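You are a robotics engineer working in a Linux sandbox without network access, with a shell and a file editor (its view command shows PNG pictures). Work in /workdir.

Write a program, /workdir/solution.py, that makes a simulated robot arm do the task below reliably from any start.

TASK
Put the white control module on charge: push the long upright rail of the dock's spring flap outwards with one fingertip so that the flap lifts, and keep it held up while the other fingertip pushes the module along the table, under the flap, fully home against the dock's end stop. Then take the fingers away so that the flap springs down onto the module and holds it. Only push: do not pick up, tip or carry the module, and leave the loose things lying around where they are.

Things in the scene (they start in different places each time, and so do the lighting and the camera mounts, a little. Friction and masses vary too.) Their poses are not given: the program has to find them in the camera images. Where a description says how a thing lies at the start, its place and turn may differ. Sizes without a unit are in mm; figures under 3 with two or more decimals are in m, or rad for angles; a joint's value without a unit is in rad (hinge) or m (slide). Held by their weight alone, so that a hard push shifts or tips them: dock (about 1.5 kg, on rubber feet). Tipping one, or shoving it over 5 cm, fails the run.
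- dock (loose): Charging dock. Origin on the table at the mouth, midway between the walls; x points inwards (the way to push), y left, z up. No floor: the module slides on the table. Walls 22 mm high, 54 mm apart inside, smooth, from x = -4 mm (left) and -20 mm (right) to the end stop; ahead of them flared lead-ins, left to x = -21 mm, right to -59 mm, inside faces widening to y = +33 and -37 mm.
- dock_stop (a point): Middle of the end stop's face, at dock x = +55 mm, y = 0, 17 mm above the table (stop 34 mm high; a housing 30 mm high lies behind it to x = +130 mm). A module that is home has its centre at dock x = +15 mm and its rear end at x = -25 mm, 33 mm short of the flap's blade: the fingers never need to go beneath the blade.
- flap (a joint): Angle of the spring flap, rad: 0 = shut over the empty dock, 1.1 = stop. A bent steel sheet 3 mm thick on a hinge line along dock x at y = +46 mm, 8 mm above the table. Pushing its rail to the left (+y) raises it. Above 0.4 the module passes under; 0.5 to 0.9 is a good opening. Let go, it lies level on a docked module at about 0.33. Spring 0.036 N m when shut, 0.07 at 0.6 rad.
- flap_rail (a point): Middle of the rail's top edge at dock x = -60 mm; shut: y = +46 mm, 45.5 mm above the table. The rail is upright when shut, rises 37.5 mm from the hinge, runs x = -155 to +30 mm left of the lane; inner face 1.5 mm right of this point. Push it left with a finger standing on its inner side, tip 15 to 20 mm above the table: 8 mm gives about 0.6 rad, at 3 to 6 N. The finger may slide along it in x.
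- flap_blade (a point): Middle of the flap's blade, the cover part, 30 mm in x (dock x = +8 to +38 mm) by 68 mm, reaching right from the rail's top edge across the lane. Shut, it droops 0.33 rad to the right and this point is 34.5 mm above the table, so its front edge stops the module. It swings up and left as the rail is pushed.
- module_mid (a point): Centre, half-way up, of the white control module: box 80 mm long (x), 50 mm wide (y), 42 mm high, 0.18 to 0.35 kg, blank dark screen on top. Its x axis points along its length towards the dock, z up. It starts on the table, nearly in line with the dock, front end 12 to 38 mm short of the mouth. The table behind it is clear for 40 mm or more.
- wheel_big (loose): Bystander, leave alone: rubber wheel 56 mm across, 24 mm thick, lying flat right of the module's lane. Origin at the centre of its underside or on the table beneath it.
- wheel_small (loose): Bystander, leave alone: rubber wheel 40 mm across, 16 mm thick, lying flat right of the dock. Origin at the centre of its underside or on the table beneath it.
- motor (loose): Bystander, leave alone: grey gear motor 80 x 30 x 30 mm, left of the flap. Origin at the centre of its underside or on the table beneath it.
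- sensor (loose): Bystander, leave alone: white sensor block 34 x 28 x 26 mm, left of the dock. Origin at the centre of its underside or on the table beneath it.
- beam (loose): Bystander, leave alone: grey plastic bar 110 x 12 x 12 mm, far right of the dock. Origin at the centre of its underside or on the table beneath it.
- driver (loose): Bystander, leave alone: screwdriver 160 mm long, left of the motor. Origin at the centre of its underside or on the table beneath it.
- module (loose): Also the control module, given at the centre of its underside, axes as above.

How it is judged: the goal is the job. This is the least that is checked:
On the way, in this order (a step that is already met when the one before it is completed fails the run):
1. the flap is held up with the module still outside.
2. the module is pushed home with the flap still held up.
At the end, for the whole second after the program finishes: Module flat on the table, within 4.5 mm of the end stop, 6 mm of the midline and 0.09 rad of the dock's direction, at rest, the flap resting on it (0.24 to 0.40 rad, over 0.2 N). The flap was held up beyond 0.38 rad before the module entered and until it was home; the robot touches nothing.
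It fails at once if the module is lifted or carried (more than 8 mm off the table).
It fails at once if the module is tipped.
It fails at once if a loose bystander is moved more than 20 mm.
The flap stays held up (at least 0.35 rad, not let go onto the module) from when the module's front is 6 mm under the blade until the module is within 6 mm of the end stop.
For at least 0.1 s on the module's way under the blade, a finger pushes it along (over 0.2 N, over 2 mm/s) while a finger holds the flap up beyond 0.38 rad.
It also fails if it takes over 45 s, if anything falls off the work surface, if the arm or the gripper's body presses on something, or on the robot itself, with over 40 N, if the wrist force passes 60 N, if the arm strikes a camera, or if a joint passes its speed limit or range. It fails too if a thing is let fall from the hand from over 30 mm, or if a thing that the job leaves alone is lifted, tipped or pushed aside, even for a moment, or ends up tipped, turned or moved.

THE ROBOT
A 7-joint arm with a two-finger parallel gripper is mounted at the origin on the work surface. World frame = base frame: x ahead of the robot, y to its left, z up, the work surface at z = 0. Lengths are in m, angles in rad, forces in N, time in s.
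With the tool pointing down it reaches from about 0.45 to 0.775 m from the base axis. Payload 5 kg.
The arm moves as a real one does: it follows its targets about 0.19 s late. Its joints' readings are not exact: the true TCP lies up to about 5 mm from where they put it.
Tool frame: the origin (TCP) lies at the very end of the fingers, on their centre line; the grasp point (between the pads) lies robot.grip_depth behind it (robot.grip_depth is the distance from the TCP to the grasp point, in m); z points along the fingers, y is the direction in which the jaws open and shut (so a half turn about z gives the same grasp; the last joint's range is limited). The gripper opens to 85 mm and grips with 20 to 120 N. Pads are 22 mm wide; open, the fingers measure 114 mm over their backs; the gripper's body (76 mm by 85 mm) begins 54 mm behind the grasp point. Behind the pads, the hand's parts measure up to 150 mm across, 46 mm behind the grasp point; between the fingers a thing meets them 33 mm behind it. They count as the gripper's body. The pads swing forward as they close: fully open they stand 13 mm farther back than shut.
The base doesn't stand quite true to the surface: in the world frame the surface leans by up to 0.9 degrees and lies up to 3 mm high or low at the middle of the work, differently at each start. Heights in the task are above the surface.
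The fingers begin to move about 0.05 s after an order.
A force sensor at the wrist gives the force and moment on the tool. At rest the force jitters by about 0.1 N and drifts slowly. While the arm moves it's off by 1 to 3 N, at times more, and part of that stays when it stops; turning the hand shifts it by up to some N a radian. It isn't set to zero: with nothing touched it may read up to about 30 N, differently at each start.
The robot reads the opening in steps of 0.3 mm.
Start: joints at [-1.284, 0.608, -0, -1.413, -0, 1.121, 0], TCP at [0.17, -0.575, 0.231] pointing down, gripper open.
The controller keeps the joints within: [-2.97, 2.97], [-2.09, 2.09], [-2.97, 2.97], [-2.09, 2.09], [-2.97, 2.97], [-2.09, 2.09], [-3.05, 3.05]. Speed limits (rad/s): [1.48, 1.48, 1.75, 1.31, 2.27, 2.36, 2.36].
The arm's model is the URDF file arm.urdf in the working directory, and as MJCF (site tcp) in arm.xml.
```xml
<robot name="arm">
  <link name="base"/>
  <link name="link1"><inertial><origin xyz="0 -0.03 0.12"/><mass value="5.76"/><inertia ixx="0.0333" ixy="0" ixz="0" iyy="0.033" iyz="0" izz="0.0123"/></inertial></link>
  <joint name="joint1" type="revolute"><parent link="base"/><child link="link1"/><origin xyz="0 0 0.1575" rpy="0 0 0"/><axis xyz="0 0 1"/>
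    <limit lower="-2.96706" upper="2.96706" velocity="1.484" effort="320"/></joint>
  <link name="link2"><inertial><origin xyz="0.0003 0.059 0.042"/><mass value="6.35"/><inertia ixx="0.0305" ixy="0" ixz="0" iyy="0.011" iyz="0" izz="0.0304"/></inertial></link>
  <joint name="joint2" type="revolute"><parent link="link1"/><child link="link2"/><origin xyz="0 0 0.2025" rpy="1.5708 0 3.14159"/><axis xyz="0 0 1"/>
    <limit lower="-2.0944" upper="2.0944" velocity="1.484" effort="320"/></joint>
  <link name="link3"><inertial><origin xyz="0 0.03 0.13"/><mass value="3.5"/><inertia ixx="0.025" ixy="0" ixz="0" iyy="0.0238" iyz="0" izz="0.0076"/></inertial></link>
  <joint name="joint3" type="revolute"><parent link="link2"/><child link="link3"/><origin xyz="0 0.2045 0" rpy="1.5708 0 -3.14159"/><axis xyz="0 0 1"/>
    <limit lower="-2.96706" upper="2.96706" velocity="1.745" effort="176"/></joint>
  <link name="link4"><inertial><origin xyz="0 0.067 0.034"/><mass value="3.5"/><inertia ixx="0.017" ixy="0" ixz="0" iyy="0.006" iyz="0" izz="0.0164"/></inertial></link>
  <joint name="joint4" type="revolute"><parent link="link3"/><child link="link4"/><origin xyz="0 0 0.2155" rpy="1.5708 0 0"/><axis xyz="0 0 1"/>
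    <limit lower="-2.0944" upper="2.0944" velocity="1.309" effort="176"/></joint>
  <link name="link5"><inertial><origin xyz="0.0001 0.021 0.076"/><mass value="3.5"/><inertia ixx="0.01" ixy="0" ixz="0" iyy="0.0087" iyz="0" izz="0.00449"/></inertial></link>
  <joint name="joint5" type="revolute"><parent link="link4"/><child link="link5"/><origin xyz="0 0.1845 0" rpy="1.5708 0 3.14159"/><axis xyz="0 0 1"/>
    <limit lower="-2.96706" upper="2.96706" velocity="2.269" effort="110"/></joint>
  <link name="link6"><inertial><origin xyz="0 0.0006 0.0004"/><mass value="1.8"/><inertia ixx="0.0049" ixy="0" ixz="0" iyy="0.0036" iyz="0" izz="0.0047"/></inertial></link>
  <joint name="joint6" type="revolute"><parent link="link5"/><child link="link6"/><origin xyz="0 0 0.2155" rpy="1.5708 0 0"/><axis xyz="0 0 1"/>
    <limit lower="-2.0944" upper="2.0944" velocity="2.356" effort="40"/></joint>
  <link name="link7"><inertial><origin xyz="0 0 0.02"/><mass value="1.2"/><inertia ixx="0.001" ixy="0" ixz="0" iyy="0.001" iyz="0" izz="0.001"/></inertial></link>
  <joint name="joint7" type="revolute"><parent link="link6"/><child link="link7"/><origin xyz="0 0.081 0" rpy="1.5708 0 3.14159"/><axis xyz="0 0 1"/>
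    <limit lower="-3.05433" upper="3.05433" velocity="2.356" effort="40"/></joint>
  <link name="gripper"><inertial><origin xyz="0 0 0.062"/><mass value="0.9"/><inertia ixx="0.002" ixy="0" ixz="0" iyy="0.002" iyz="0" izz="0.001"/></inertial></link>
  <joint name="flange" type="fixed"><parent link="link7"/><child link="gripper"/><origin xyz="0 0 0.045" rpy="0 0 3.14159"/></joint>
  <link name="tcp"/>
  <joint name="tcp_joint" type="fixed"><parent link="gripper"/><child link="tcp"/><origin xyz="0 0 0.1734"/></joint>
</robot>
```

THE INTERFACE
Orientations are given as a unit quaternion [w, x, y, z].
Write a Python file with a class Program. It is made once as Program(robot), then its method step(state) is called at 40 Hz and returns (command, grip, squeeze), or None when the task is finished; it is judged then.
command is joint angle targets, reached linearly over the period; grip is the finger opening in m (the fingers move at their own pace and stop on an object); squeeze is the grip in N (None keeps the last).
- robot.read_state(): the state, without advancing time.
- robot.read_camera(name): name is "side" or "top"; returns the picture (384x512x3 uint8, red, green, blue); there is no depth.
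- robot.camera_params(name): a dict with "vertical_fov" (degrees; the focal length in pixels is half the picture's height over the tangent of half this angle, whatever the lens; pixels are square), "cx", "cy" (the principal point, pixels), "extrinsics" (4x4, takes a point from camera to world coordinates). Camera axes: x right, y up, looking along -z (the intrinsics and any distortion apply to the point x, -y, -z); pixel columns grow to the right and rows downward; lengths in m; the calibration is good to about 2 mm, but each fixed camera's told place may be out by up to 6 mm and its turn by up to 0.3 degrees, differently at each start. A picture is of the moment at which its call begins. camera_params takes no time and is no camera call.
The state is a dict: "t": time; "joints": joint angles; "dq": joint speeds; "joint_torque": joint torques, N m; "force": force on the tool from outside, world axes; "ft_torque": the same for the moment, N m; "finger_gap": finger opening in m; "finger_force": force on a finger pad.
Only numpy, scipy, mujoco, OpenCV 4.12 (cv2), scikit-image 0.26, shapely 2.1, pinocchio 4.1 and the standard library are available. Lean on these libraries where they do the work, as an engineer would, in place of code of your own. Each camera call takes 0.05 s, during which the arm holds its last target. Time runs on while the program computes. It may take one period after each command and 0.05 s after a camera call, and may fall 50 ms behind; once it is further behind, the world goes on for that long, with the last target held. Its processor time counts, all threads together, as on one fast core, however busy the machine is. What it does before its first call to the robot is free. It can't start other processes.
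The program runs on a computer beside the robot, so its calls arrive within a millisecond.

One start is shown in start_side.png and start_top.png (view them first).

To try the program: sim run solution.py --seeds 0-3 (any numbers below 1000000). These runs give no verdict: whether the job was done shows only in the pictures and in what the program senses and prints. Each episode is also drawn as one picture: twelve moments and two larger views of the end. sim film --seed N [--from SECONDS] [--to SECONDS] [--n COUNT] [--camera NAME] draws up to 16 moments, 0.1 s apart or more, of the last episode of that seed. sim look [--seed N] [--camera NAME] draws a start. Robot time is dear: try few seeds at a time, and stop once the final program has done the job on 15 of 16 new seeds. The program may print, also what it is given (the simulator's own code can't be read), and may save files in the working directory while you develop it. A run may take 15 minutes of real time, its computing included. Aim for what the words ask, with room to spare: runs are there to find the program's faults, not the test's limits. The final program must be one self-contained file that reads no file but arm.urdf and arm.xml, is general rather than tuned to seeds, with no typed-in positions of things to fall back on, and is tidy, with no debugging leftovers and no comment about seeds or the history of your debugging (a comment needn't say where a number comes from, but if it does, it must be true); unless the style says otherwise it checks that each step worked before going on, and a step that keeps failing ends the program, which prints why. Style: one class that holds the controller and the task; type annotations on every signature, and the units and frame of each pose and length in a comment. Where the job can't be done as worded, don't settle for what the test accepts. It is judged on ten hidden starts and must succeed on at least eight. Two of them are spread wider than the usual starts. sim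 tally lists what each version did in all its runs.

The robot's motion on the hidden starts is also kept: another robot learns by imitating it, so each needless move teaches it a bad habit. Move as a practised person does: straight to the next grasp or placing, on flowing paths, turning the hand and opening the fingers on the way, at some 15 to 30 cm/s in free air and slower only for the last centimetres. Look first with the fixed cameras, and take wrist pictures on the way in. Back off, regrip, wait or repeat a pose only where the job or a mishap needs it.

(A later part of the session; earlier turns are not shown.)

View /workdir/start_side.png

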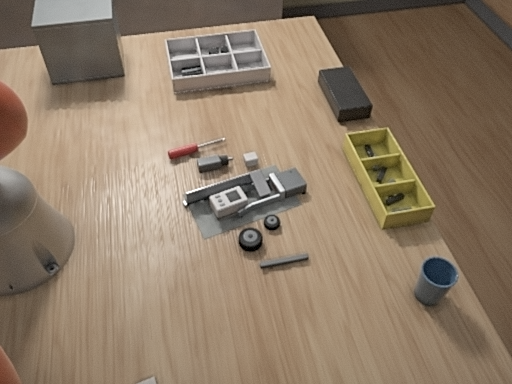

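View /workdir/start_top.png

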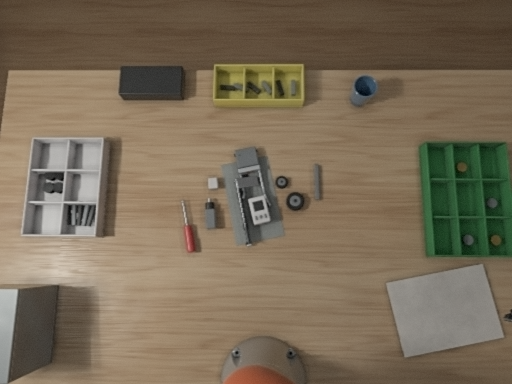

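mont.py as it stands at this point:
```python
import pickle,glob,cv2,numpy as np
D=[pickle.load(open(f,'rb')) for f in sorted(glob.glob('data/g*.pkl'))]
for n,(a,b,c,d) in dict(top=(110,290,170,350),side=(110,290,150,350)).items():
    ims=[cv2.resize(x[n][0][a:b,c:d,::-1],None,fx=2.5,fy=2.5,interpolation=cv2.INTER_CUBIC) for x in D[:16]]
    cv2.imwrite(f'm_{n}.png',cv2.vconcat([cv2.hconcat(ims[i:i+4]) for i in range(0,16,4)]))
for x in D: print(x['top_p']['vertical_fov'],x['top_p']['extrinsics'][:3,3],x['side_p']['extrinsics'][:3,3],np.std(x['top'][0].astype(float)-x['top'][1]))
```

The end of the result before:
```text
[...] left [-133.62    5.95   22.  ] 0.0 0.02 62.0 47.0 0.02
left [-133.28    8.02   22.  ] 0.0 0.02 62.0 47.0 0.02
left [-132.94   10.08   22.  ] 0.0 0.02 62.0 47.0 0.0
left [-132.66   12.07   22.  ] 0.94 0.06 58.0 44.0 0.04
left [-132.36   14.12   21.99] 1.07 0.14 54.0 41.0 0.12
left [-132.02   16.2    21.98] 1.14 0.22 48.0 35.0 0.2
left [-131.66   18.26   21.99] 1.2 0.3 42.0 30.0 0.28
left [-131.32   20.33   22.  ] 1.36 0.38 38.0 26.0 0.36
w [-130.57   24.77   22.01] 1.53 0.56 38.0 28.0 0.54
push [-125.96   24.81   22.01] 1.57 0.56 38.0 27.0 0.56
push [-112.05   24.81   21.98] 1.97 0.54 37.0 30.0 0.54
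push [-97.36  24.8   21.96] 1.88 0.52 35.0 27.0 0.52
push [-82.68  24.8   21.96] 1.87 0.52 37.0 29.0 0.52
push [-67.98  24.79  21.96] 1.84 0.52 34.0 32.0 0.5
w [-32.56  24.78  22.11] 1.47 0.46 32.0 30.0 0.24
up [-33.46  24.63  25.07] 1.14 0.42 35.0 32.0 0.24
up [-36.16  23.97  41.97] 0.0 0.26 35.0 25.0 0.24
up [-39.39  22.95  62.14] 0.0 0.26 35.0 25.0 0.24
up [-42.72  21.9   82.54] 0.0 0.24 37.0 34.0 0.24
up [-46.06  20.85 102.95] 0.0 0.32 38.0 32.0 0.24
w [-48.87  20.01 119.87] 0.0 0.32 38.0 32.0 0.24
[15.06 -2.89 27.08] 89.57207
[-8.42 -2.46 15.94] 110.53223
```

```bash
cd /workdir; cat > solution.py <<'E'
"""Dock the control module: the left fingertip holds the flap up while the right one pushes.

Lengths are in m, angles in rad, forces in N, times in s. Frames:
  world   the robot's base: x ahead, y left, z up.
  dock    origin on the table at the mouth: x inwards, y left, z up.
  module  origin at the centre of its underside: x towards the dock, z up.
A "pose" is the planar (x, y, yaw) of one frame in another.
The "hand" point, in the dock frame, is (x of the fingers' pushing edge, y midway between
the fingers, z of the lowest fingertip corner); it means the same however the hand leans.
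"""
from collections.abc import Callable, Generator
from typing import Any

import cv2
import mujoco
import numpy as np
from scipy.interpolate import BPoly
from scipy.spatial.transform import Rotation, Slerp

Array = np.ndarray
Steps = Generator[None, None, Any]  # a motion: yields once per control period

PERIOD = 0.025  # s

# Arm and gripper.
MOVING_JOINTS = [0, 1, 3, 4, 5, 6]  # joint 3 stays put, which keeps the elbow up
JOINT_LIMITS = np.array([2.97, 2.09, 2.97, 2.09, 2.97, 2.09, 3.05])  # rad
WRIST_TO_TCP = 0.2994        # m, along tool z
MIN_WRIST_RADIUS = 0.42      # m from the base axis; the elbow reaches its limit at 0.412
FINGER_HALF_WIDTH = 0.011    # m, along tool x
FINGER_THICKNESS = 0.0145    # m, along tool y
TIP_SETBACK = 0.002          # m along tool z, from the TCP back to the half-open fingertips
SQUEEZE = 20.0               # N

# Module (module frame, m) and dock (dock frame, m).
MODULE_HALF_LENGTH = 0.040
MODULE_HALF_WIDTH = 0.025
MODULE_HEIGHT = 0.042
SCREEN = (-0.002, 0.026, 0.0145)  # from x, to x, half width
HOME_X = 0.015               # the docked module's centre
HOME_REAR_X = HOME_X - MODULE_HALF_LENGTH
RAIL_FACE_Y = 0.0445         # inner face of the shut rail

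# Plan: hand positions and distances in the dock frame, m.
TIP_HEIGHT = 0.018
OVERHEAD_HEIGHT = 0.070      # the hand moves straight down from here
END_HEIGHT = 0.090
RAIL_CLEARANCE = 0.014       # left finger to rail on the way down
MODULE_CLEARANCE = 0.014     # right finger to module on the way down
RAIL_PUSH = 0.015            # usual travel from touching the rail to a good opening
RAIL_LEVER = 0.016           # usual travel per unit of tan(flap angle)
POSITION_ERROR = 0.014       # most that cameras and arm are taken to disagree by
CREEP_ZONE = 0.008           # the push is slow this far ahead of the expected stop
FLAP_GOAL = 0.72             # rad
FLAP_GOOD = (0.58, 0.92)     # rad
FREE_SPEED, LANDING_SPEED, RAIL_SPEED = 0.28, 0.04, 0.03  # m/s
PUSH_SPEED, CREEP_SPEED = 0.06, 0.011                     # m/s
PAD_TOUCH = 0.3              # N on a pad
STOP_FORCE = 4.0             # N of sudden extra resistance to the push
BUMP_FORCE = 8.0             # N upwards on the wrist on the way down
TRIES = 3


class Program:
    """Finds dock and module with the fixed cameras, then opens, pushes and lets go."""

    def __init__(self, robot: Any) -> None:
        cv2.setNumThreads(1)
        self.model = mujoco.MjModel.from_xml_path("arm.xml")
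        self.data = mujoco.MjData(self.model)
        self.robot = robot
        self.cameras = {name: robot.camera_params(name) for name in ("top", "side")}
        self.state = robot.read_state()
        self.joints = np.array(self.state["joints"])  # rad, the current target
        self.gap = self.state["finger_gap"]           # m, the current target
        self.dock = np.zeros(3)          # dock pose in the world, from both cameras
        self.dock_in_side = np.zeros(3)  # dock pose in the world as the side camera has it
        self.hand = np.zeros(3)          # m, dock frame: target of the hand point
        self.lean_by_x = np.zeros((2, 2))  # rows: hand x (m, dock frame), lean there (rad)
        self.task = self._run()

    def step(self, state: dict[str, Any]) -> tuple[Array, float, float] | None:
        self.state = state
        try:
            next(self.task)
        except StopIteration:
            return None
        except RuntimeError as failure:
            print(f"Giving up: {failure}")
            return None
        return self.joints, self.gap, SQUEEZE

    # ---------------------------------------------------------------- the task

    def _run(self) -> Steps:
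        module = self._locate()
        yield from self._approach(self._plan(module))
        for _ in range(TRIES):
            yield from self._open_flap()
            if (yield from self._push_home()):
                break
            print("The module stuck short of the end stop; easing off.")
            yield from self._ease_off()
        else:
            yield from self._withdraw()
            raise RuntimeError("the module keeps sticking short of the end stop")
        yield from self._withdraw()
        self._check_docked()

    def _plan(self, module: Array) -> Array:
        """Set the finger gap and lean for a module pose (dock frame); return the landing hand point."""
        # Pushing a little to the side that the nose is off to steers the nose to the midline.
        nose_y = module[1] + MODULE_HALF_LENGTH * np.sin(module[2])
        push_y = np.clip(module[1] + 0.5 * nose_y, -0.006, 0.008)
        self.gap = float(RAIL_FACE_Y + RAIL_PUSH - push_y - 1.5 * FINGER_THICKNESS)
        landing = np.array([module[0] - MODULE_HALF_LENGTH - MODULE_CLEARANCE,
                            RAIL_FACE_Y - RAIL_CLEARANCE - FINGER_THICKNESS - self.gap / 2,
                            TIP_HEIGHT])
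        xs = (landing[0], HOME_REAR_X - 0.020)
        self.lean_by_x = np.array([xs, [self._least_lean(x) for x in xs]])
        return landing

    def _approach(self, landing: Array) -> Steps:
        """Swing over in one arc and come down at the landing hand point (m, dock frame)."""
        start, start_turn = self._forward(self.joints)
        goal, goal_turn = self._tool_pose(landing)
        turn = Slerp([0, 1], Rotation.from_matrix([start_turn, goal_turn]))

        # Bezier curve in (radius, bearing, height) about the base, ending in a vertical drop.
        first, last = (np.array([np.hypot(*p[:2]), np.arctan2(p[1], p[0])]) for p in (start, goal))
        knots = [[*first, start[2]], [*last, 2.5 * OVERHEAD_HEIGHT], [*last, OVERHEAD_HEIGHT]]
        u = np.linspace(0, 1, 200)
        radius, bearing, height = BPoly(np.array(knots)[:, None], [0, 1])(u).T
        path = np.vstack([np.c_[radius * np.cos(bearing), radius * np.sin(bearing), height], goal])
        turned = np.r_[1 - (1 - u) ** 2, 1]

        free_force = self.state["force"][2]
        for point in self._timed(path, turned[:, None], FREE_SPEED, LANDING_SPEED):
            self._reach(point[:3], turn(point[3]).as_matrix())
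            yield
            if point[2] > OVERHEAD_HEIGHT:
                free_force = self.state["force"][2]
            elif self._bumped(free_force):
                yield from self._land_again(landing, free_force)
                return
        self.hand = landing

    def _land_again(self, landing: Array, free_force: float) -> Steps:
        """After a bump on the way down, land (m, dock frame) farther from module and rail."""
        for _ in range(TRIES - 1):
            print("A finger met something on the way down; landing farther off.")
            touch = self._measured_hand()
            landing = landing - [0.007, 0.007, 0]
            self.lean_by_x[:, 0] = landing[0], self._least_lean(landing[0])
            lift = np.array([0, 0, 0.015])
            path = np.array([touch, touch + lift, [*landing[:2], touch[2]] + lift, landing])
            for point in self._timed(path, np.arange(4.0)[:, None], LANDING_SPEED, LANDING_SPEED):
                self._move_hand(point[:3])
                yield
                if point[3] > 2 and self._bumped(free_force):
                    break
            else:
                return
        yield from self._withdraw()
        raise RuntimeError("there is no room for the fingers behind the module")

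    def _open_flap(self) -> Steps:
        """Move left until the left finger feels the rail, then on until the flap is seen up."""
        limit = RAIL_FACE_Y - FINGER_THICKNESS - self.gap / 2 + POSITION_ERROR  # hand y, m
        begin = self.hand.copy()
        while self.state["finger_force"] < PAD_TOUCH and self._measured_hand()[1] < limit - 0.001:
            y = min(self.hand[1] + RAIL_SPEED * PERIOD, limit)
            # Edging forwards keeps the finger away from the hinge post at the rail's end.
            x = begin[0] + min(0.3 * (y - begin[1]), 0.004)
            self._move_hand(np.array([x, y, TIP_HEIGHT]))
            yield
        if self.state["finger_force"] < PAD_TOUCH:
            yield from self._withdraw()
            raise RuntimeError("the left finger does not meet the rail")

        limit = self._measured_hand()[1] + 1.8 * RAIL_PUSH
        deadline = self.state["t"] + 4.0
        while self.state["t"] < deadline:
            y = self._measured_hand()[1]
            angle = self._flap_angle(self._picture("side"))
            if FLAP_GOOD[0] < angle < FLAP_GOOD[1] and abs(self.hand[1] - y) < 0.003:
                return
            goal = min(y + RAIL_LEVER * (np.tan(FLAP_GOAL) - np.tan(angle)), limit)
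            for periods in (3, 1, 1):  # the first step also makes up for the camera's two periods
                reach = RAIL_SPEED * PERIOD * periods
                self._move_hand(self.hand + [0, np.clip(goal - self.hand[1], -reach, reach), 0])
                yield
        yield from self._withdraw()
        raise RuntimeError(f"the flap does not open as it should (seen at {angle:.2f} rad)")

    def _push_home(self) -> Steps:
        """Slide along the rail, pushing the module until it stops. Return whether it is home."""
        inwards = np.array([np.cos(self.dock[2]), np.sin(self.dock[2]), 0])  # world frame
        resistance = [-inwards @ self.state["force"]] * 24
        speed = 0.0
        while self.hand[0] < HOME_REAR_X + POSITION_ERROR + 0.003:
            to_creep = max(HOME_REAR_X - CREEP_ZONE - self.hand[0], 0)
            speed = min(speed + 0.1 * PERIOD, PUSH_SPEED, np.sqrt(CREEP_SPEED ** 2 + 0.2 * to_creep))
            self._move_hand(self.hand + [speed * PERIOD, 0, 0])
            yield
            if self.state["finger_force"] < PAD_TOUCH:
                return False
            resistance.append(-inwards @ self.state["force"])
            near_home = self._measured_hand()[0] > HOME_REAR_X - POSITION_ERROR
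            # Farther out the rise has to last: meeting the module gives a short knock.
            lasting = min(resistance[-1 if near_home else -4:])
            if lasting > np.median(resistance[-24:-6]) + STOP_FORCE:
                return near_home
        yield from self._withdraw()
        raise RuntimeError("the end stop was not felt where it should be")

    def _ease_off(self) -> Steps:
        """Take the pushing finger a few mm off the module, keeping the flap up."""
        self._move_hand(np.array([self._measured_hand()[0] - 0.005, *self.hand[1:]]))
        yield from self._settle()

    def _withdraw(self) -> Steps:
        """Draw back from the module and rise, which lets the rail and the flap down gradually."""
        x, y, z = self._measured_hand() - [0.002, 0, 0]
        back = max(x - 0.014, self.lean_by_x[0, 0])
        knots = np.array([[x, y, z], [back, y - 0.008, z], [back, y - 0.008, END_HEIGHT]])
        path = BPoly(knots[:, None], [0, 1])(np.linspace(0, 1, 50))
        for point in self._timed(path, np.empty((len(path), 0)), 0.15, 0.02):
            self._move_hand(point)
            yield
        yield from self._settle()

    def _check_docked(self) -> None:
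        image = self._picture("side")
        edges = self._pieces(self._outline(-MODULE_HALF_LENGTH, MODULE_HALF_LENGTH,
                                           MODULE_HALF_WIDTH, MODULE_HEIGHT))
        home = self._compose(self.dock_in_side, np.array([HOME_X, 0, 0]))
        found = self._search(lambda poses: self._edge_score("side", image, poses, edges),
                             home, (0.012, 0.012, 0.08), (13, 13, 5))
        x, y, yaw = self._relative(self.dock_in_side, found)
        angle = self._flap_angle(image)
        seen = (f"module {1e3 * (HOME_X - x):.1f} mm short of the stop, {1e3 * y:.1f} mm off the "
                f"midline, turned {yaw:.2f} rad; flap at {angle:.2f} rad")
        if HOME_X - x > 0.0045 or abs(y) > 0.006 or abs(yaw) > 0.09 or not 0.2 < angle < 0.44:
            raise RuntimeError(f"the result does not look right: {seen}")
        print(f"Docked: {seen}.")

    # ---------------------------------------------------------------- the arm

    def _bumped(self, free_force: float) -> bool:
        """Whether a finger has landed on something; free_force is the world z force in free air."""
        return (self.state["finger_force"] > PAD_TOUCH
                or self.state["force"][2] > free_force + BUMP_FORCE)

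    def _settle(self) -> Steps:
        """Let the arm catch up with its target."""
        for _ in range(20):
            yield
            if np.linalg.norm(self._measured_hand() - self.hand) < 0.002:
                return

    @staticmethod
    def _timed(path: Array, extras: Array, top_speed: float, end_speed: float) -> Array:
        """Resample a path (m) and extra columns at the control rate, easing in and out (m/s)."""
        along = np.r_[0, np.cumsum(np.linalg.norm(np.diff(path, axis=0), axis=1))]
        stations, speed = [0.0], 0.0
        while stations[-1] < along[-1]:
            braking = np.sqrt(end_speed ** 2 + 2 * 0.25 * (along[-1] - stations[-1]))
            speed = min(speed + 0.6 * PERIOD, top_speed, braking)
            stations.append(stations[-1] + speed * PERIOD)
        return np.array([np.interp(stations[1:], along, c) for c in np.c_[path, extras].T]).T

    def _least_lean(self, x: float) -> float:
        """The least forward lean (rad) that lets the elbow reach hand x (m, dock frame)."""
        for lean in np.arange(0, 0.6, 0.01):
            position, turn = self._tool_pose(np.array([x, 0, TIP_HEIGHT]), lean)
            if np.hypot(*(position - WRIST_TO_TCP * turn[:, 2])[:2]) > MIN_WRIST_RADIUS:
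                return lean
        raise RuntimeError("the module lies too near the base to get behind it")

    @staticmethod
    def _tcp_offset(lean: float) -> Array:
        """From the hand point to the TCP (m, dock frame) at a lean (rad)."""
        rise = FINGER_HALF_WIDTH * np.sin(lean) - TIP_SETBACK
        ahead = FINGER_HALF_WIDTH / np.cos(lean) + (MODULE_HEIGHT - TIP_HEIGHT - rise) * np.tan(lean)
        return np.array([-ahead, 0, rise])

    def _tool_pose(self, hand: Array, lean: float | None = None) -> tuple[Array, Array]:
        """TCP position (m) and rotation matrix in the world for a hand point (dock frame)."""
        if lean is None:
            lean = np.interp(hand[0], *self.lean_by_x)
        turn = Rotation.from_euler("ZYX", [self.dock[2], lean, np.pi]).as_matrix()
        return self._place(self.dock, hand + self._tcp_offset(lean)), turn

    def _measured_hand(self) -> Array:
        """The hand point (m, dock frame) according to the joint readings."""
        position, turn = self._forward(self.state["joints"])
        planar = self._relative(self.dock, position)[:2]
        return np.r_[planar, position[2]] - self._tcp_offset(np.arcsin(-turn[2, 0]))

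    def _move_hand(self, hand: Array) -> None:
        """Aim for a hand point (m, dock frame)."""
        self.hand = hand
        self._reach(*self._tool_pose(hand))

    def _forward(self, joints: Array) -> tuple[Array, Array]:
        """TCP position (m) and rotation matrix in the world."""
        self.data.qpos[:] = joints
        mujoco.mj_kinematics(self.model, self.data)
        site = self.data.site("tcp")
        return site.xpos.copy(), site.xmat.reshape(3, 3).copy()

    def _reach(self, position: Array, turn: Array) -> None:
        """Set the joint targets for a TCP position (m) and rotation matrix in the world."""
        joints, jacobian = self.joints.copy(), np.zeros((6, 7))
        for _ in range(10):
            at, turned = self._forward(joints)
            error = np.r_[position - at, Rotation.from_matrix(turn @ turned.T).as_rotvec()]
            if np.abs(error).max() < 1e-5 and np.all(np.abs(joints) < JOINT_LIMITS):
                self.joints = joints
                return
            mujoco.mj_comPos(self.model, self.data)
            mujoco.mj_jacSite(self.model, self.data, jacobian[:3], jacobian[3:], 0)
            joints[MOVING_JOINTS] += np.linalg.solve(jacobian[:, MOVING_JOINTS], error)
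        raise RuntimeError(f"the arm cannot reach {np.round(position, 3)}")

    # ---------------------------------------------------------------- the cameras

    def _locate(self) -> Array:
        """Find the dock (world frame, kept in self); return the module's pose in the dock frame."""
        for _ in range(TRIES):
            top, side = self._picture("top"), self._picture("side")
            module_top = self._fit_module("top", top, self._spot_module(top), (5, 5, 7))
            dock_top = self._fit_dock("top", top, module_top)
            module_side = self._fit_module("side", side, module_top, (17, 17, 3))
            dock_side = self._fit_dock("side", side, module_side)
            by_top = self._relative(dock_top, module_top)
            by_side = self._relative(dock_side, module_side)
            if (np.all(np.abs(by_top - by_side) < [0.006, 0.006, 0.1])
                    and np.all(np.abs(dock_top - dock_side) < [0.03, 0.03, 0.06])):
                self.dock, self.dock_in_side = self._fuse(dock_top, dock_side), dock_side
                return (by_top + by_side) / 2
        raise RuntimeError("the two cameras do not agree on where dock and module are")

    def _fuse(self, top: Array, side: Array) -> Array:
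        """Blend the two cameras' world poses: each fixes a point only across its line of sight."""
        camera_error, table_error = 0.004, 0.002  # m
        weight, total = np.diag([0, 0, table_error ** -2]), np.zeros(3)
        for name, pose in (("top", top), ("side", side)):
            point = np.r_[pose[:2], 0]
            ray = point - self.cameras[name]["extrinsics"][:3, 3]
            across = (np.eye(3) - np.outer(ray, ray) / (ray @ ray)) / camera_error ** 2
            weight, total = weight + across, total + across @ point
        return np.r_[np.linalg.solve(weight, total)[:2], 0.75 * top[2] + 0.25 * side[2]]

    def _picture(self, name: str) -> Array:
        return cv2.GaussianBlur(self.robot.read_camera(name).astype(np.float32), (0, 0), 0.5)

    def _spot_module(self, image: Array) -> Array:
        """Rough world pose of the module: its top, matched in a plan view from the top camera."""
        cell, half = 0.003, 18  # m per cell; cells from the template's centre to its border
        xs, ys = np.arange(0.25, 0.85, cell), np.arange(-0.40, 0.40, cell)  # m, world frame
        grid = np.stack(np.broadcast_arrays(xs, ys[:, None], MODULE_HEIGHT), axis=-1)
        plan = cv2.remap(image.min(axis=2), self._project("top", grid), None, cv2.INTER_LINEAR)
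        dx, dy = np.meshgrid(*[cell * np.arange(-half, half + 1)] * 2)
        matches = []
        for yaw in np.arange(-1.2, 1.21, 0.08):
            x, y = np.cos(yaw) * dx + np.sin(yaw) * dy, np.cos(yaw) * dy - np.sin(yaw) * dx
            body = (np.abs(x) < MODULE_HALF_LENGTH) & (np.abs(y) < MODULE_HALF_WIDTH)
            screen = (x > SCREEN[0]) & (x < SCREEN[1]) & (np.abs(y) < SCREEN[2])
            template = cv2.GaussianBlur((body & ~screen).astype(np.float32), (0, 0), 0.8)
            _, score, _, (i, j) = cv2.minMaxLoc(cv2.matchTemplate(plan, template, cv2.TM_CCOEFF_NORMED))
            matches.append((score, xs[i + half], ys[j + half], yaw))
        return np.array(max(matches)[1:])

    def _fit_module(self, name: str, image: Array, guess: Array, counts: tuple[int, ...]) -> Array:
        """World pose of the module, searched on a grid of counts (x, y, yaw) about a guess."""
        edges = self._pieces(
            self._outline(-MODULE_HALF_LENGTH, MODULE_HALF_LENGTH, MODULE_HALF_WIDTH, MODULE_HEIGHT)
            + self._outline(*SCREEN, MODULE_HEIGHT))
        span = (np.array(counts) - 1) / 2 * [0.003, 0.003, 0.04]
        return self._search(lambda poses: self._edge_score(name, image, poses, edges),
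                            guess, span, counts)

    def _fit_dock(self, name: str, image: Array, module: Array) -> Array:
        """World pose of the dock, searched ahead of the module's world pose."""
        # Dock frame, m. Sizes that the task does not give were measured in the camera pictures.
        mat = [[(-0.154, 0.035, 0), (-0.154, -0.064, 0), (0.101, -0.064, 0), (0.101, -0.036, 0)]]
        housing = [[(0.069, -0.031, 0.03), (0.13, -0.031, 0.03), (0.13, 0.031, 0.03), (0.069, 0.031, 0.03)]]
        stop = self._outline(0.055, 0.069, 0.032, 0.034)
        rail = [[(-0.155, 0.046, 0.0455), (0.008, 0.046, 0.0455)]]
        right_wall = [[(-0.059, -0.0395, 0.022), (-0.02, -0.0295, 0.022), (0.055, -0.0295, 0.022)]]

        ahead = np.array([0.065, 0, 0])  # m, from the module's usual start to the dock's origin
        edges = self._pieces(mat + housing + stop + self._blade(0.0)) + ahead
        ridges = self._pieces(rail + right_wall) + ahead
        found = self._search(lambda poses: self._edge_score(name, image, poses, edges, ridges),
                             module, (0.024, 0.024, 0.21), (17, 17, 15))
        return self._compose(found, ahead)

    def _flap_angle(self, image: Array) -> float:
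        """The flap's angle (rad) whose blade outline fits a side picture best."""
        angles = np.arange(0, 1.11, 0.02)
        blades = np.array([self._pieces(self._blade(angle)) for angle in angles])
        pixels = self._project("side", self._place(self.dock_in_side, blades))
        return float(angles[np.argmax(self._contrast(image, pixels, ridge=False))])

    @staticmethod
    def _blade(angle: float) -> list:
        """The blade's three free edges (m, dock frame) at a flap angle (rad)."""
        root = np.array([0.046, 0.008]) + 0.0375 * np.array([np.sin(angle), np.cos(angle)])
        tip = root + 0.068 * np.array([-np.cos(angle - 0.33), np.sin(angle - 0.33)])
        return [[(0.008, *root), (0.008, *tip), (0.038, *tip), (0.038, *root)]]

    @staticmethod
    def _outline(x0: float, x1: float, half_width: float, z: float) -> list:
        """A level rectangle (m) that is symmetric about its frame's x axis."""
        return [[(x0, -half_width, z), (x1, -half_width, z), (x1, half_width, z),
                 (x0, half_width, z), (x0, -half_width, z)]]

    @staticmethod
    def _pieces(polylines: list) -> Array:
        """Cut polylines (m) into short straight pieces of five sample points: (pieces, 5, 3)."""
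        pieces = []
        for line in map(np.array, polylines):
            for a, b in zip(line, line[1:]):
                count = max(1, round(np.linalg.norm(b - a) / 0.028))
                share = (np.arange(count)[:, None] + [0.12, 0.31, 0.5, 0.69, 0.88]) / count
                pieces.append(a + (b - a) * share[..., None])
        return np.concatenate(pieces)

    def _edge_score(self, name: str, image: Array, poses: Array, edges: Array,
                    ridges: Array | None = None) -> Array:
        """How well a thing's edges and thin bright ridges (m, own frame) fit at each world pose."""
        poses = poses.T[:, :, None, None].astype(np.float32)
        return sum(self._contrast(image, self._project(name, self._place(poses, pieces)), ridge)
                   for pieces, ridge in ((edges, False), (ridges, True)) if pieces is not None)

    @staticmethod
    def _contrast(image: Array, pixels: Array, ridge: bool) -> Array:
        """Contrast across pieces, summed per candidate; pixels is (candidates, pieces, 5, 2)."""
        tangent = pixels[:, :, -1:] - pixels[:, :, :1]
        normal = tangent[..., ::-1] * np.float32([1, -1]) / np.linalg.norm(tangent, axis=-1, keepdims=True)

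        def colour(offset: float) -> Array:
            at = (pixels + offset * normal).reshape(len(pixels), -1, 2)
            samples = cv2.remap(image, at, None, cv2.INTER_LINEAR)
            return np.einsum("cpsk->cpk", samples.reshape(*pixels.shape[:3], 3)) / pixels.shape[2]

        if ridge:
            contrast = np.maximum((2 * colour(0) - colour(1.4) - colour(-1.4)).mean(axis=-1), 0)
        else:
            contrast = np.linalg.norm(colour(0.7) - colour(-0.7), axis=-1)
        return np.sqrt(contrast + 2).sum(axis=1)  # the root keeps glints from dominating

    @staticmethod
    def _search(score: Callable[[Array], Array], pose: Array, span: Array | tuple[float, ...],
                counts: tuple[int, ...]) -> Array:
        """The best-scoring pose within about span (m, m, rad) of a pose, on ever finer grids."""
        for _ in range(5):
            axes = [np.linspace(-s, s, n) for s, n in zip(span, counts)]
            poses = pose + np.stack(np.meshgrid(*axes), axis=-1).reshape(-1, 3)
            pose = poses[np.argmax(score(poses))]
            span, counts = [axis[1] - axis[0] for axis in axes], (5, 5, 5)
        return pose

    def _project(self, name: str, points: Array) -> Array:
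        """Pixels (column, row) of points (m, world frame)."""
        camera = self.cameras[name]
        mount = camera["extrinsics"]
        x, y, z = np.moveaxis((points - mount[:3, 3]) @ mount[:3, :3], -1, 0)
        focal = 192 / np.tan(np.radians(camera["vertical_fov"]) / 2)
        return np.stack([camera["cx"] - focal * x / z, camera["cy"] + focal * y / z], axis=-1).astype(np.float32)

    # ---------------------------------------------------------------- planar frames

    @staticmethod
    def _place(pose: Array, points: Array) -> Array:
        """Take points (m) from the frame that has this pose into the frame the pose is given in."""
        x, y, z = np.moveaxis(points, -1, 0)
        cos, sin = np.cos(pose[2]), np.sin(pose[2])
        return np.stack(np.broadcast_arrays(pose[0] + cos * x - sin * y, pose[1] + sin * x + cos * y, z), axis=-1)

    def _compose(self, frame: Array, pose: Array) -> Array:
        """World pose of a pose given in a frame, itself a world pose."""
        return self._place(frame, pose) + [0, 0, frame[2]]

    def _relative(self, frame: Array, pose: Array) -> Array:
        """A world pose as seen from a frame, itself a world pose."""
        return self._place(np.array([0, 0, -frame[2]]), pose - frame)
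E
cat > mk.py <<'E'
s=open('solution.py').read()+'''
import pickle
Base=Program
class Program(Base):
    def __init__(s,r):
        s.log=[];s.pics=[];s.ev=[];super().__init__(r)
    def _picture(s,n):
        im=s.robot.read_camera(n);s.pics.append((n,im,s.state['t']));return cv2.GaussianBlur(im.astype(np.float32),(0,0),.5)
    def _plan(s,m):
        l=super()._plan(m);print('dock',s.dock.round(3),'side-fused',((s.dock_in_side-s.dock)*1e3).round(1),'mod',(m*1e3).round(1),'gap',round(s.gap*1e3,1),'lean',s.lean_by_x[1]);return l
    def _flap_angle(s,im):
        a=super()._flap_angle(im);s.ev.append(f"{1e3*(s._measured_hand()[1]+s.gap/2+FINGER_THICKNESS-RAIL_FACE_Y):.1f}:{a:.2f}/{s.state['finger_force']:.1f}");return a
    def _push_home(s):
        t=s.state['t'];r=yield from super()._push_home();print(' '.join(s.ev));s.ev=[]
        print('push',round(t,1),round(s.state['t'],1),r,'xerr',round(1e3*(s._measured_hand()[0]-HOME_REAR_X),1),'yext',round(1e3*(s.hand[1]+s.gap/2+FINGER_THICKNESS-RAIL_FACE_Y),1))
        if DBG: s._picture('side')
        return r
    def step(s,st):
        r=super().step(st);s.log.append((st,s._measured_hand(),s.hand.copy(),s._forward(st['joints'])[0]))
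        if r is None: pickle.dump(dict(log=s.log,pics=s.pics,dock=s.dock,side=s.dock_in_side,cams=s.cameras),open(f'data/r_{s.dock[0]*1e3:.0f}_{s.dock[1]*1e3:.0f}.pkl','wb'))
        return r
DBG=False
'''
open('dbg.py','w').write(s)
E
cat > off.py <<'E'
import pickle,glob,time,numpy as np,solution as S
np.set_printoptions(precision=3,suppress=True,linewidth=200)
class R:
    def __init__(s,d):s.d=d
    def camera_params(s,n):return s.d[n+'_p']
    def read_state(s):return s.d['st']
    def read_camera(s,n):return s.d[n][1]
for f in sorted(glob.glob('data/g*.pkl')):
    d=pickle.load(open(f,'rb'));p=S.Program(R(d));t=time.process_time();m=p._locate();t=time.process_time()-t
    l=p._plan(m);Q=[p.joints.copy() for _ in p._approach(l)];Q=np.array(Q)
    t1=time.process_time();a=p._flap_angle(p._picture('side'));t1=time.process_time()-t1
    print(f[5:9],p.dock,m,p.lean_by_x[1],round(t,2),round(t1,3),a,len(Q)/40,(abs(np.diff(Q,axis=0)).max(0)*40/[1.48,1.48,1.75,1.31,2.27,2.36,2.36]).max().round(2),Q[:,3].min().round(3),Q[:,5].min().round(2))
E
python off.py
```

```text
g000 [ 0.626 -0.105 -0.345] [-0.057  0.004  0.035] [0. 0.] 0.19 0.003 0.0 3.3 0.34 -1.781 0.57
g001 [0.617 0.111 0.302] [-0.069 -0.002 -0.   ] [0. 0.] 0.17 0.003 0.02 3.75 0.35 -1.849 0.53
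g002 [ 0.511 -0.041  0.062] [-0.075 -0.001 -0.053] [0.18 0.  ] 0.18 0.004 0.02 3.1 0.39 -2.058 0.57
g003 [ 0.634 -0.073 -0.285] [-0.062  0.002 -0.065] [0. 0.] 0.18 0.003 0.0 3.375 0.34 -1.792 0.56
g004 [ 0.582  0.107 -0.31 ] [-0.062 -0.002 -0.033] [0. 0.] 0.18 0.004 0.02 4.025 0.36 -1.89 0.5
g005 [ 0.497  0.183 -0.196] [-0.07   0.003  0.045] [0.01 0.  ] 0.18 0.003 0.02 4.275 0.4 -2.062 0.41
g006 [ 0.559  0.039 -0.155] [-0.076 -0.002 -0.054] [0. 0.] 0.19 0.003 0.02 3.625 0.38 -2.06 0.4
g007 [ 0.602 -0.03  -0.092] [-0.052  0.001 -0.015] [0. 0.] 0.19 0.004 0.02 3.4 0.35 -1.875 0.51
g008 [0.501 0.09  0.2  ] [-0.055 -0.001 -0.017] [0.12 0.  ] 0.18 0.004 0.02 3.6 0.39 -2.062 0.52
g009 [ 0.564 -0.157  0.196] [-0.059  0.004  0.056] [0. 0.] 0.18 0.004 0.02 2.775 0.34 -1.899 0.5
g010 [ 0.583 -0.157 -0.252] [-0.065 -0.004  0.049] [0. 0.] 0.18 0.003 0.0 2.95 0.35 -1.908 0.49
g011 [ 0.564 -0.084 -0.326] [-0.074  0.004 -0.057] [0. 0.] 0.17 0.003 0.02 3.25 0.37 -2.026 0.42
g012 [ 0.502  0.183 -0.225] [-0.069 -0.003 -0.051] [0. 0.] 0.17 0.003 0.02 4.275 0.4 -2.055 0.4
g013 [ 0.648 -0.013 -0.17 ] [-0.076  0.004 -0.065] [0. 0.] 0.16 0.003 0.04 3.55 0.34 -1.804 0.55
g014 [0.55  0.044 0.254] [-0.061  0.001  0.037] [0. 0.] 0.16 0.003 0.04 3.45 0.38 -2.042 0.41
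g015 [ 0.492 -0.092 -0.207] [-0.076 -0.002 -0.005] [0.23 0.  ] 0.16 0.003 0.02 3.025 0.37 -2.062 0.62
```

```bash
cd /workdir; python mk.py; sim run dbg.py --seeds 12-15
```

```text
seed 12: ran (12.07 s, 0.22 s of it while the program computed)
  peaks (forces smoothed over 0.04 s; joint_speed as a share of its limit): {'wrist_N': 11.63, 'joint_speed': 0.39}
  printed:
    dock [ 0.502  0.183 -0.225] side-fused [-3.6  0.5  4.7] mod [-68.5  -3.  -50.6] gap 43.3 lean [0. 0.]
    0.9:0.02/0.6 4.2:0.18/1.2 7.8:0.26/1.3 11.4:0.36/1.4 15.1:1.10/1.6 17.7:0.48/1.6 16.9:0.44/1.6 18.1:0.48/1.6 21.0:0.52/1.7 22.9:0.58/1.7 24.7:0.62/1.7
    push 6.5 9.7 True xerr 3.3 yext 26.4
    Docked: module 1.5 mm short of the stop, 4.3 mm off the midline, turned -0.02 rad; flap at 0.40 rad.
seed 13: ran (10.8 s, 0.23 s of it while the program computed)
  peaks (forces smoothed over 0.04 s; joint_speed as a share of its limit): {'wrist_N': 4.55, 'joint_speed': 0.34}
  printed:
    dock [ 0.648 -0.013 -0.17 ] side-fused [ -4.8  -2.1 -16.4] mod [-75.8   4.2 -62.8] gap 32.7 lean [0. 0.]
    Giving up: the flap does not open as it should (seen at 0.50 rad)
seed 14: ran (10.64 s, 0.22 s of it while the program computed)
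  peaks (forces smoothed over 0.04 s; joint_speed as a share of its limit): {'wrist_N': 17.26, 'joint_speed': 0.37}
  printed:
    dock [0.55  0.044 0.256] side-fused [-0.3 -6.6  3.7] mod [-61.2   0.9  35.6] gap 35.6 lean [0. 0.]
    -0.6:0.06/0.6 2.8:0.18/1.3 6.3:0.36/1.5 10.0:0.42/1.7 12.9:0.44/1.7 15.4:0.50/1.8 17.9:0.60/1.9
    push 5.1 8.3 True xerr 4.0 yext 20.7
    Docked: module -10.4 mm short of the stop, 2.5 mm off the midline, turned 0.01 rad; flap at 0.38 rad.
seed 15: ran (10.57 s, 0.23 s of it while the program computed)
  peaks (forces smoothed over 0.04 s; joint_speed as a share of its limit): {'wrist_N': 15.18, 'joint_speed': 0.37}
  printed:
    dock [ 0.492 -0.092 -0.205] side-fused [-1.1 -3.9 -9.8] mod [-76.   -1.6  -6.6] gap 40.3 lean [0.23 0.  ]
    0.9:0.02/0.7 4.3:0.12/1.1 7.9:0.26/1.2 11.5:0.40/1.4 15.2:0.54/1.5 17.6:0.58/1.7 18.9:0.70/2.0
    push 4.8 8.2 True xerr 4.7 yext 21.1
    Docked: module -2.1 mm short of the stop, -2.1 mm off the midline, turned 0.00 rad; flap at 0.36 rad.
seed 12 drawn, picture: /workdir/pics/film_22_12.png
seed 13 drawn, picture: /workdir/pics/film_22_13.png
seed 14 drawn, picture: /workdir/pics/film_22_14.png
seed 15 drawn, picture: /workdir/pics/film_22_15.png
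4 run
```

```bash
cd /workdir; cat > an3.py <<'E'
import pickle,sys,cv2,numpy as np,solution as S
np.set_printoptions(precision=1,suppress=True,linewidth=200)
rows=[]
for f in sys.argv[1:]:
    e=pickle.load(open(f,'rb'));p=S.Program.__new__(S.Program);p.cameras=e['cams'];p.dock_in_side=e['side']
    pics=[x for x in e['pics'] if x[0]=='side'];ims=[]
    for k in np.linspace(0,len(pics)-2,4).astype(int).tolist()+[-1]:
        n,im,t=pics[k];u,v=p._project('side',p._place(e['side'],np.array([-.02,0,.04]))).astype(int)
        I=cv2.resize(im[v-45:v+35,u-70:u+70,::-1],None,fx=2.8,fy=2.8,interpolation=cv2.INTER_CUBIC)
        a=p._flap_angle(cv2.GaussianBlur(im.astype('f4'),(0,0),.5))
        for P in p._project('side',p._place(e['side'],np.array(p._blade(a)[0]+[(-.16,.046,.008),(.13,.031,.03),(.13,-.031,.03),(-.059,-.0395,.022)]))): cv2.circle(I,tuple(((P-[u-70,v-45]+.5)*2.8).astype(int).tolist()),1,(0,0,255),-1)
        cv2.putText(I,f"{t:.1f} {a:.2f}",(5,15),0,.5,(0,0,255));ims.append(I)
    rows.append(cv2.hconcat(ims))
cv2.imwrite('z.png',cv2.vconcat(rows))
E
cat > an4.py <<'E'
import pickle,sys,numpy as np,solution as S
np.set_printoptions(precision=1,suppress=True,linewidth=200)
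e=pickle.load(open(sys.argv[1],'rb'));a,b,k=map(float,sys.argv[2:5]);f0=None
for st,m,h,_ in e['log'][::int(k)]:
    if a<st['t']<b:
        if f0 is None:f0=st['force']
        print(round(st['t'],2),m*1e3,(h-m)*1e3,S.Program._place([0,0,-e['dock'][2]],st['force']-f0),round(st['finger_force'],2),round(st['finger_gap']*1e3,1))
E
python an3.py data/r_*.pkl; python an4.py data/r_648_-13.pkl 3.8 7 3;python an4.py data/r_502_183.pkl 4.5 11 4
```

View /workdir/z.png

```text
3.85 [-129.7   -0.5   32.8] [129.7   0.5 -32.8] [0. 0. 0.] 0.0 32.7
3.92 [-129.7   -0.4   26.6] [ 0.6  2.3 -8.6] [ 0.2 -0.4  0.8] 0.0 32.7
4.0 [-129.7   -0.    22.2] [ 1.3  4.2 -4.2] [ 0.8 -0.9  0.6] 0.0 32.7
4.08 [-129.4    1.2   20. ] [ 1.6  5.2 -2. ] [ 0.1 -0.4  0.3] 0.0 32.7
4.15 [-128.9    2.9   18.9] [ 1.7  5.7 -0.9] [ 0.6 -0.2  0.5] 0.0 32.7
4.22 [-128.2    5.    18.4] [ 1.8  5.9 -0.4] [0.2 0.5 1.1] 0.0 32.7
4.3 [-127.6    7.1   18.2] [ 1.7  6.  -0.2] [ 0.8 -0.4  1. ] 0.0 32.7
4.38 [-126.9    9.3   18.1] [ 1.1  6.1 -0.1] [ 0.4 -0.3  1.2] 0.0 32.7
4.45 [-126.4   11.5   18. ] [ 0.5  6.1 -0. ] [ 0.7 -0.8  1.4] 0.0 32.7
4.58 [-126.1   15.1   18. ] [0.2 6.3 0. ] [-0.4 -3.   2.6] 1.51 32.7
4.7 [-125.9   18.5   18. ] [0.  6.6 0. ] [ 1.2 -2.9  0.9] 1.43 32.7
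4.83 [-125.7   22.2   18. ] [-0.1  6.7 -0. ] [ 1.9 -3.1  1.4] 1.48 32.7
4.95 [-125.7   25.9   18. ] [-0.1  6.7 -0. ] [ 1.7 -3.1  1. ] 1.52 32.7
5.08 [-125.7   29.6   18. ] [-0.1  6.7 -0. ] [ 1.6 -3.7  1.2] 1.66 32.7
5.2 [-125.7   33.2   18. ] [-0.1  5.4 -0. ] [ 1.8 -3.3  1.6] 1.84 32.7
5.33 [-125.7   36.2   18. ] [-0.1  3.8 -0. ] [ 1.9 -3.9  2.1] 1.95 32.7
5.45 [-125.7   38.3   18. ] [-0.1  1.7 -0. ] [ 1.7 -3.8  2. ] 2.02 32.7
5.58 [-125.7   39.3   18. ] [-0.1  0.7 -0. ] [ 2.3 -4.3  2. ] 2.03 32.7
5.7 [-125.7   39.6   18. ] [-0.1  0.4 -0. ] [ 2.  -4.3  1.9] 2.05 32.7
5.83 [-125.7   39.7   18. ] [-0.1  0.3 -0. ] [ 2.2 -4.2  2. ] 2.04 32.7
5.95 [-125.7   39.7   18. ] [-0.1  0.3 -0. ] [ 2.  -4.3  2.1] 2.04 32.7
6.08 [-125.7   39.7   18. ] [-0.1  0.3 -0. ] [ 2.  -4.3  2. ] 2.05 32.7
6.2 [-125.7   39.7   18. ] [-0.1  0.3 -0. ] [ 2.  -4.3  2. ] 2.05 32.7
6.33 [-125.7   39.7   18. ] [-0.1  0.3 -0. ] [ 2.1 -4.3  2.1] 2.05 32.7
6.45 [-125.7   39.7   18. ] [-0.1  0.3 -0. ] [ 2.2 -4.3  2. ] 2.05 32.7
6.58 [-125.7   39.7   18. ] [-0.1  0.3 -0. ] [ 2.1 -4.3  2. ] 2.05 32.7
6.7 [-125.7   39.7   18. ] [-0.1  0.3 -0. ] [ 2.2 -4.3  2. ] 2.04 32.7
6.83 [-125.7   39.7   18. ] [-0.1  0.3 -0. ] [ 2.  -4.3  1.9] 2.04 32.7
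6.95 [-125.7   39.7   18. ] [-0.1  0.3 -0. ] [ 2.1 -4.2  2. ] 2.04 32.7
4.52 [-122.2   -5.7   37.5] [122.2   5.7 -37.5] [0. 0. 0.] 0.0 43.3
4.62 [-122.4   -5.6   28.2] [  0.3   1.5 -10.2] [-0.1  0.1 -0.7] 0.0 43.3
4.72 [-122.4   -5.3   22.2] [ 1.2  4.1 -4.2] [ 0.2 -0.1 -1.1] 0.0 43.3
4.82 [-121.9   -3.5   19.5] [ 1.6  5.4 -1.5] [ 0.2 -0.1 -0.4] 0.0 43.3
4.92 [-121.2   -1.    18.5] [ 1.8  5.9 -0.5] [ 0.2  0.2 -0.2] 0.0 43.3
5.02 [-120.3    1.8   18.2] [ 1.7  6.  -0.2] [0.3 0.4 0. ] 0.0 43.3
5.12 [-119.4    4.8   18.1] [ 0.9  6.1 -0.1] [-0.  -0.3  0.1] 0.0 43.3
5.22 [-118.9    7.8   18. ] [ 0.3  6.1 -0. ] [-0.1  0.3  0. ] 0.0 43.3
5.37 [-118.7   11.9   18. ] [0.2 6.4 0. ] [-0.6 -2.2  0.5] 1.19 43.3
5.52 [-118.6   16.1   18. ] [0.  8.2 0. ] [ 0.5 -2.8 -0.2] 1.27 43.3
5.72 [-118.6   22.1   18. ] [0.  5.7 0. ] [ 0.7 -2.8 -0.1] 1.55 43.3
5.87 [-118.6   25.8   18. ] [ 0.  -1.8  0. ] [ 1.3 -2.9  0.8] 1.63 43.3
6.02 [-118.5   25.2   18. ] [-0.   4.8  0. ] [ 0.3 -2.8  2.5] 1.63 43.3
6.22 [-118.5   28.3   18. ] [-0.   3.9  0. ] [ 0.8 -2.9  0.9] 1.65 43.3
6.37 [-118.6   30.9   18. ] [0.  3.4 0. ] [ 1.2 -3.7  0.5] 1.68 43.3
6.52 [-118.6   33.    18. ] [0.1 1.7 0. ] [ 0.9 -3.5  0.8] 1.69 43.3
6.67 [-118.5   34.1   18. ] [0.9 0.6 0. ] [ 1.  -3.6  0.9] 1.67 43.3
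6.77 [-118.3   34.3   17.9] [2.5 0.4 0.1] [-0.8 -3.1  1.7] 1.69 43.3
6.87 [-117.4   34.5   17.9] [4.5 0.3 0.1] [-1.6 -2.8  2. ] 1.73 43.3
6.97 [-115.5   34.5   17.9] [6.5 0.3 0.1] [-1.  -1.8  2.2] 1.74 43.3
7.07 [-112.6   34.5   17.9] [8.5 0.2 0.1] [-1.2 -2.2  1.8] 1.75 43.3
7.17 [-108.7   34.5   18. ] [10.4  0.2  0. ] [-2.3 -2.9  1.7] 1.76 43.3
7.27 [-104.    34.6   17.9] [11.7  0.2  0.1] [-3.5 -2.6  3. ] 2.34 43.3
7.37 [-98.5  34.6  17.9] [12.2  0.2  0.1] [-2.6 -2.8  3.3] 2.4 43.3
7.47 [-92.6  34.6  17.9] [12.3  0.2  0.1] [-2.7 -2.7  3.7] 2.55 43.3
7.57 [-86.7  34.6  17.9] [12.4  0.2  0.1] [-2.5 -2.8  4.1] 2.79 43.3
7.67 [-80.7  34.6  17.9] [12.4  0.2  0.1] [-3.5 -3.4  4.2] 3.1 43.3
7.77 [-74.8  34.5  17.9] [12.5  0.3  0.1] [-3.3 -3.2  4.8] 3.46 43.3
7.87 [-68.8  34.5  17.9] [12.5  0.3  0.1] [-3.6 -3.   4.7] 3.78 43.3
7.97 [-62.8  34.5  17.9] [12.5  0.3  0.1] [-4.5 -3.1  5.4] 3.96 43.3
8.07 [-56.8  34.5  17.9] [12.1  0.3  0.1] [-4.6 -3.4  5.2] 3.94 43.3
8.17 [-50.9  34.5  17.9] [10.8  0.3  0.1] [-3.8 -3.   5.2] 3.9 43.3
8.27 [-45.6  34.5  18. ] [9.  0.3 0. ] [-3.2 -4.1  5.6] 3.82 43.3
8.37 [-41.   34.5  18. ] [7.  0.3 0. ] [-3.6 -4.   5.4] 3.83 43.3
8.47 [-37.5  34.5  18. ] [4.9 0.3 0. ] [-3.5 -3.1  5.6] 3.85 43.3
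8.57 [-35.   34.5  18. ] [3.5 0.3 0. ] [-3.8 -2.9  5.5] 3.85 43.3
8.67 [-33.3  34.5  18. ] [2.9 0.2 0. ] [-4.1 -3.1  5.8] 3.83 43.3
8.77 [-32.   34.5  18. ] [2.6 0.2 0. ] [-3.9 -2.7  5.6] 3.82 43.3
8.87 [-30.8  34.5  18. ] [2.6 0.2 0. ] [-4.3 -3.   5.7] 3.84 43.3
8.97 [-29.7  34.5  18. ] [2.5 0.2 0. ] [-4.2 -2.9  5.9] 3.83 43.3
9.07 [-28.5  34.5  18. ] [2.5 0.2 0. ] [-3.9 -2.4  6.2] 3.83 43.3
9.17 [-27.4  34.5  18. ] [2.5 0.2 0. ] [-3.6 -3.1  6.1] 3.82 43.3
9.27 [-26.3  34.5  18. ] [2.5 0.2 0. ] [-3.5 -3.   6.1] 3.82 43.3
9.37 [-25.2  34.5  18. ] [2.5 0.2 0. ] [-4.  -2.9  5.8] 3.82 43.3
9.47 [-24.1  34.5  18. ] [2.5 0.2 0. ] [-3.8 -3.3  6.1] 3.81 43.3
9.57 [-23.   34.5  18. ] [2.5 0.2 0. ] [-3.7 -3.1  5.9] 3.81 43.3
9.67 [-21.9  34.5  18. ] [2.5 0.2 0. ] [-4.7 -2.7  6.5] 4.58 43.3
9.77 [-21.4  34.7  18. ] [-5.4 -1.9  1. ] [-6.1 -0.9  7.5] 5.45 43.3
9.87 [-23.1  33.9  18.4] [-8.7 -4.   8.3] [ 3.1 -3.4  4.4] 2.97 43.3
9.97 [-27.2  31.9  21.4] [-7.8 -3.9 19.4] [ 1.  -2.2 -0.2] 1.38 43.3
10.07 [-31.4  29.9  29.6] [-5.3 -2.7 25.7] [-0.1 -2.5 -0.9] 0.85 43.3
10.17 [-34.2  28.5  41.8] [-3.2 -1.8 25.9] [ 0.1 -0.  -0.5] 0.0 43.3
10.27 [-35.9  27.6  54.7] [-1.7 -1.  22.7] [0.1 0.3 0.1] 0.0 43.3
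10.37 [-36.8  27.1  66.4] [-0.9 -0.6 18.3] [-0.2  0.1  0.5] 0.0 43.3
10.47 [-37.3  26.8  75.9] [-0.5 -0.3 13.3] [0.3 0.6 0.6] 0.0 43.3
10.57 [-37.5  26.7  83.1] [-0.2 -0.2  6.9] [0.5 0.5 0.6] 0.0 43.3
10.67 [-37.6  26.6  87.3] [-0.1 -0.1  2.7] [0.1 0.3 0.7] 0.0 43.3
```

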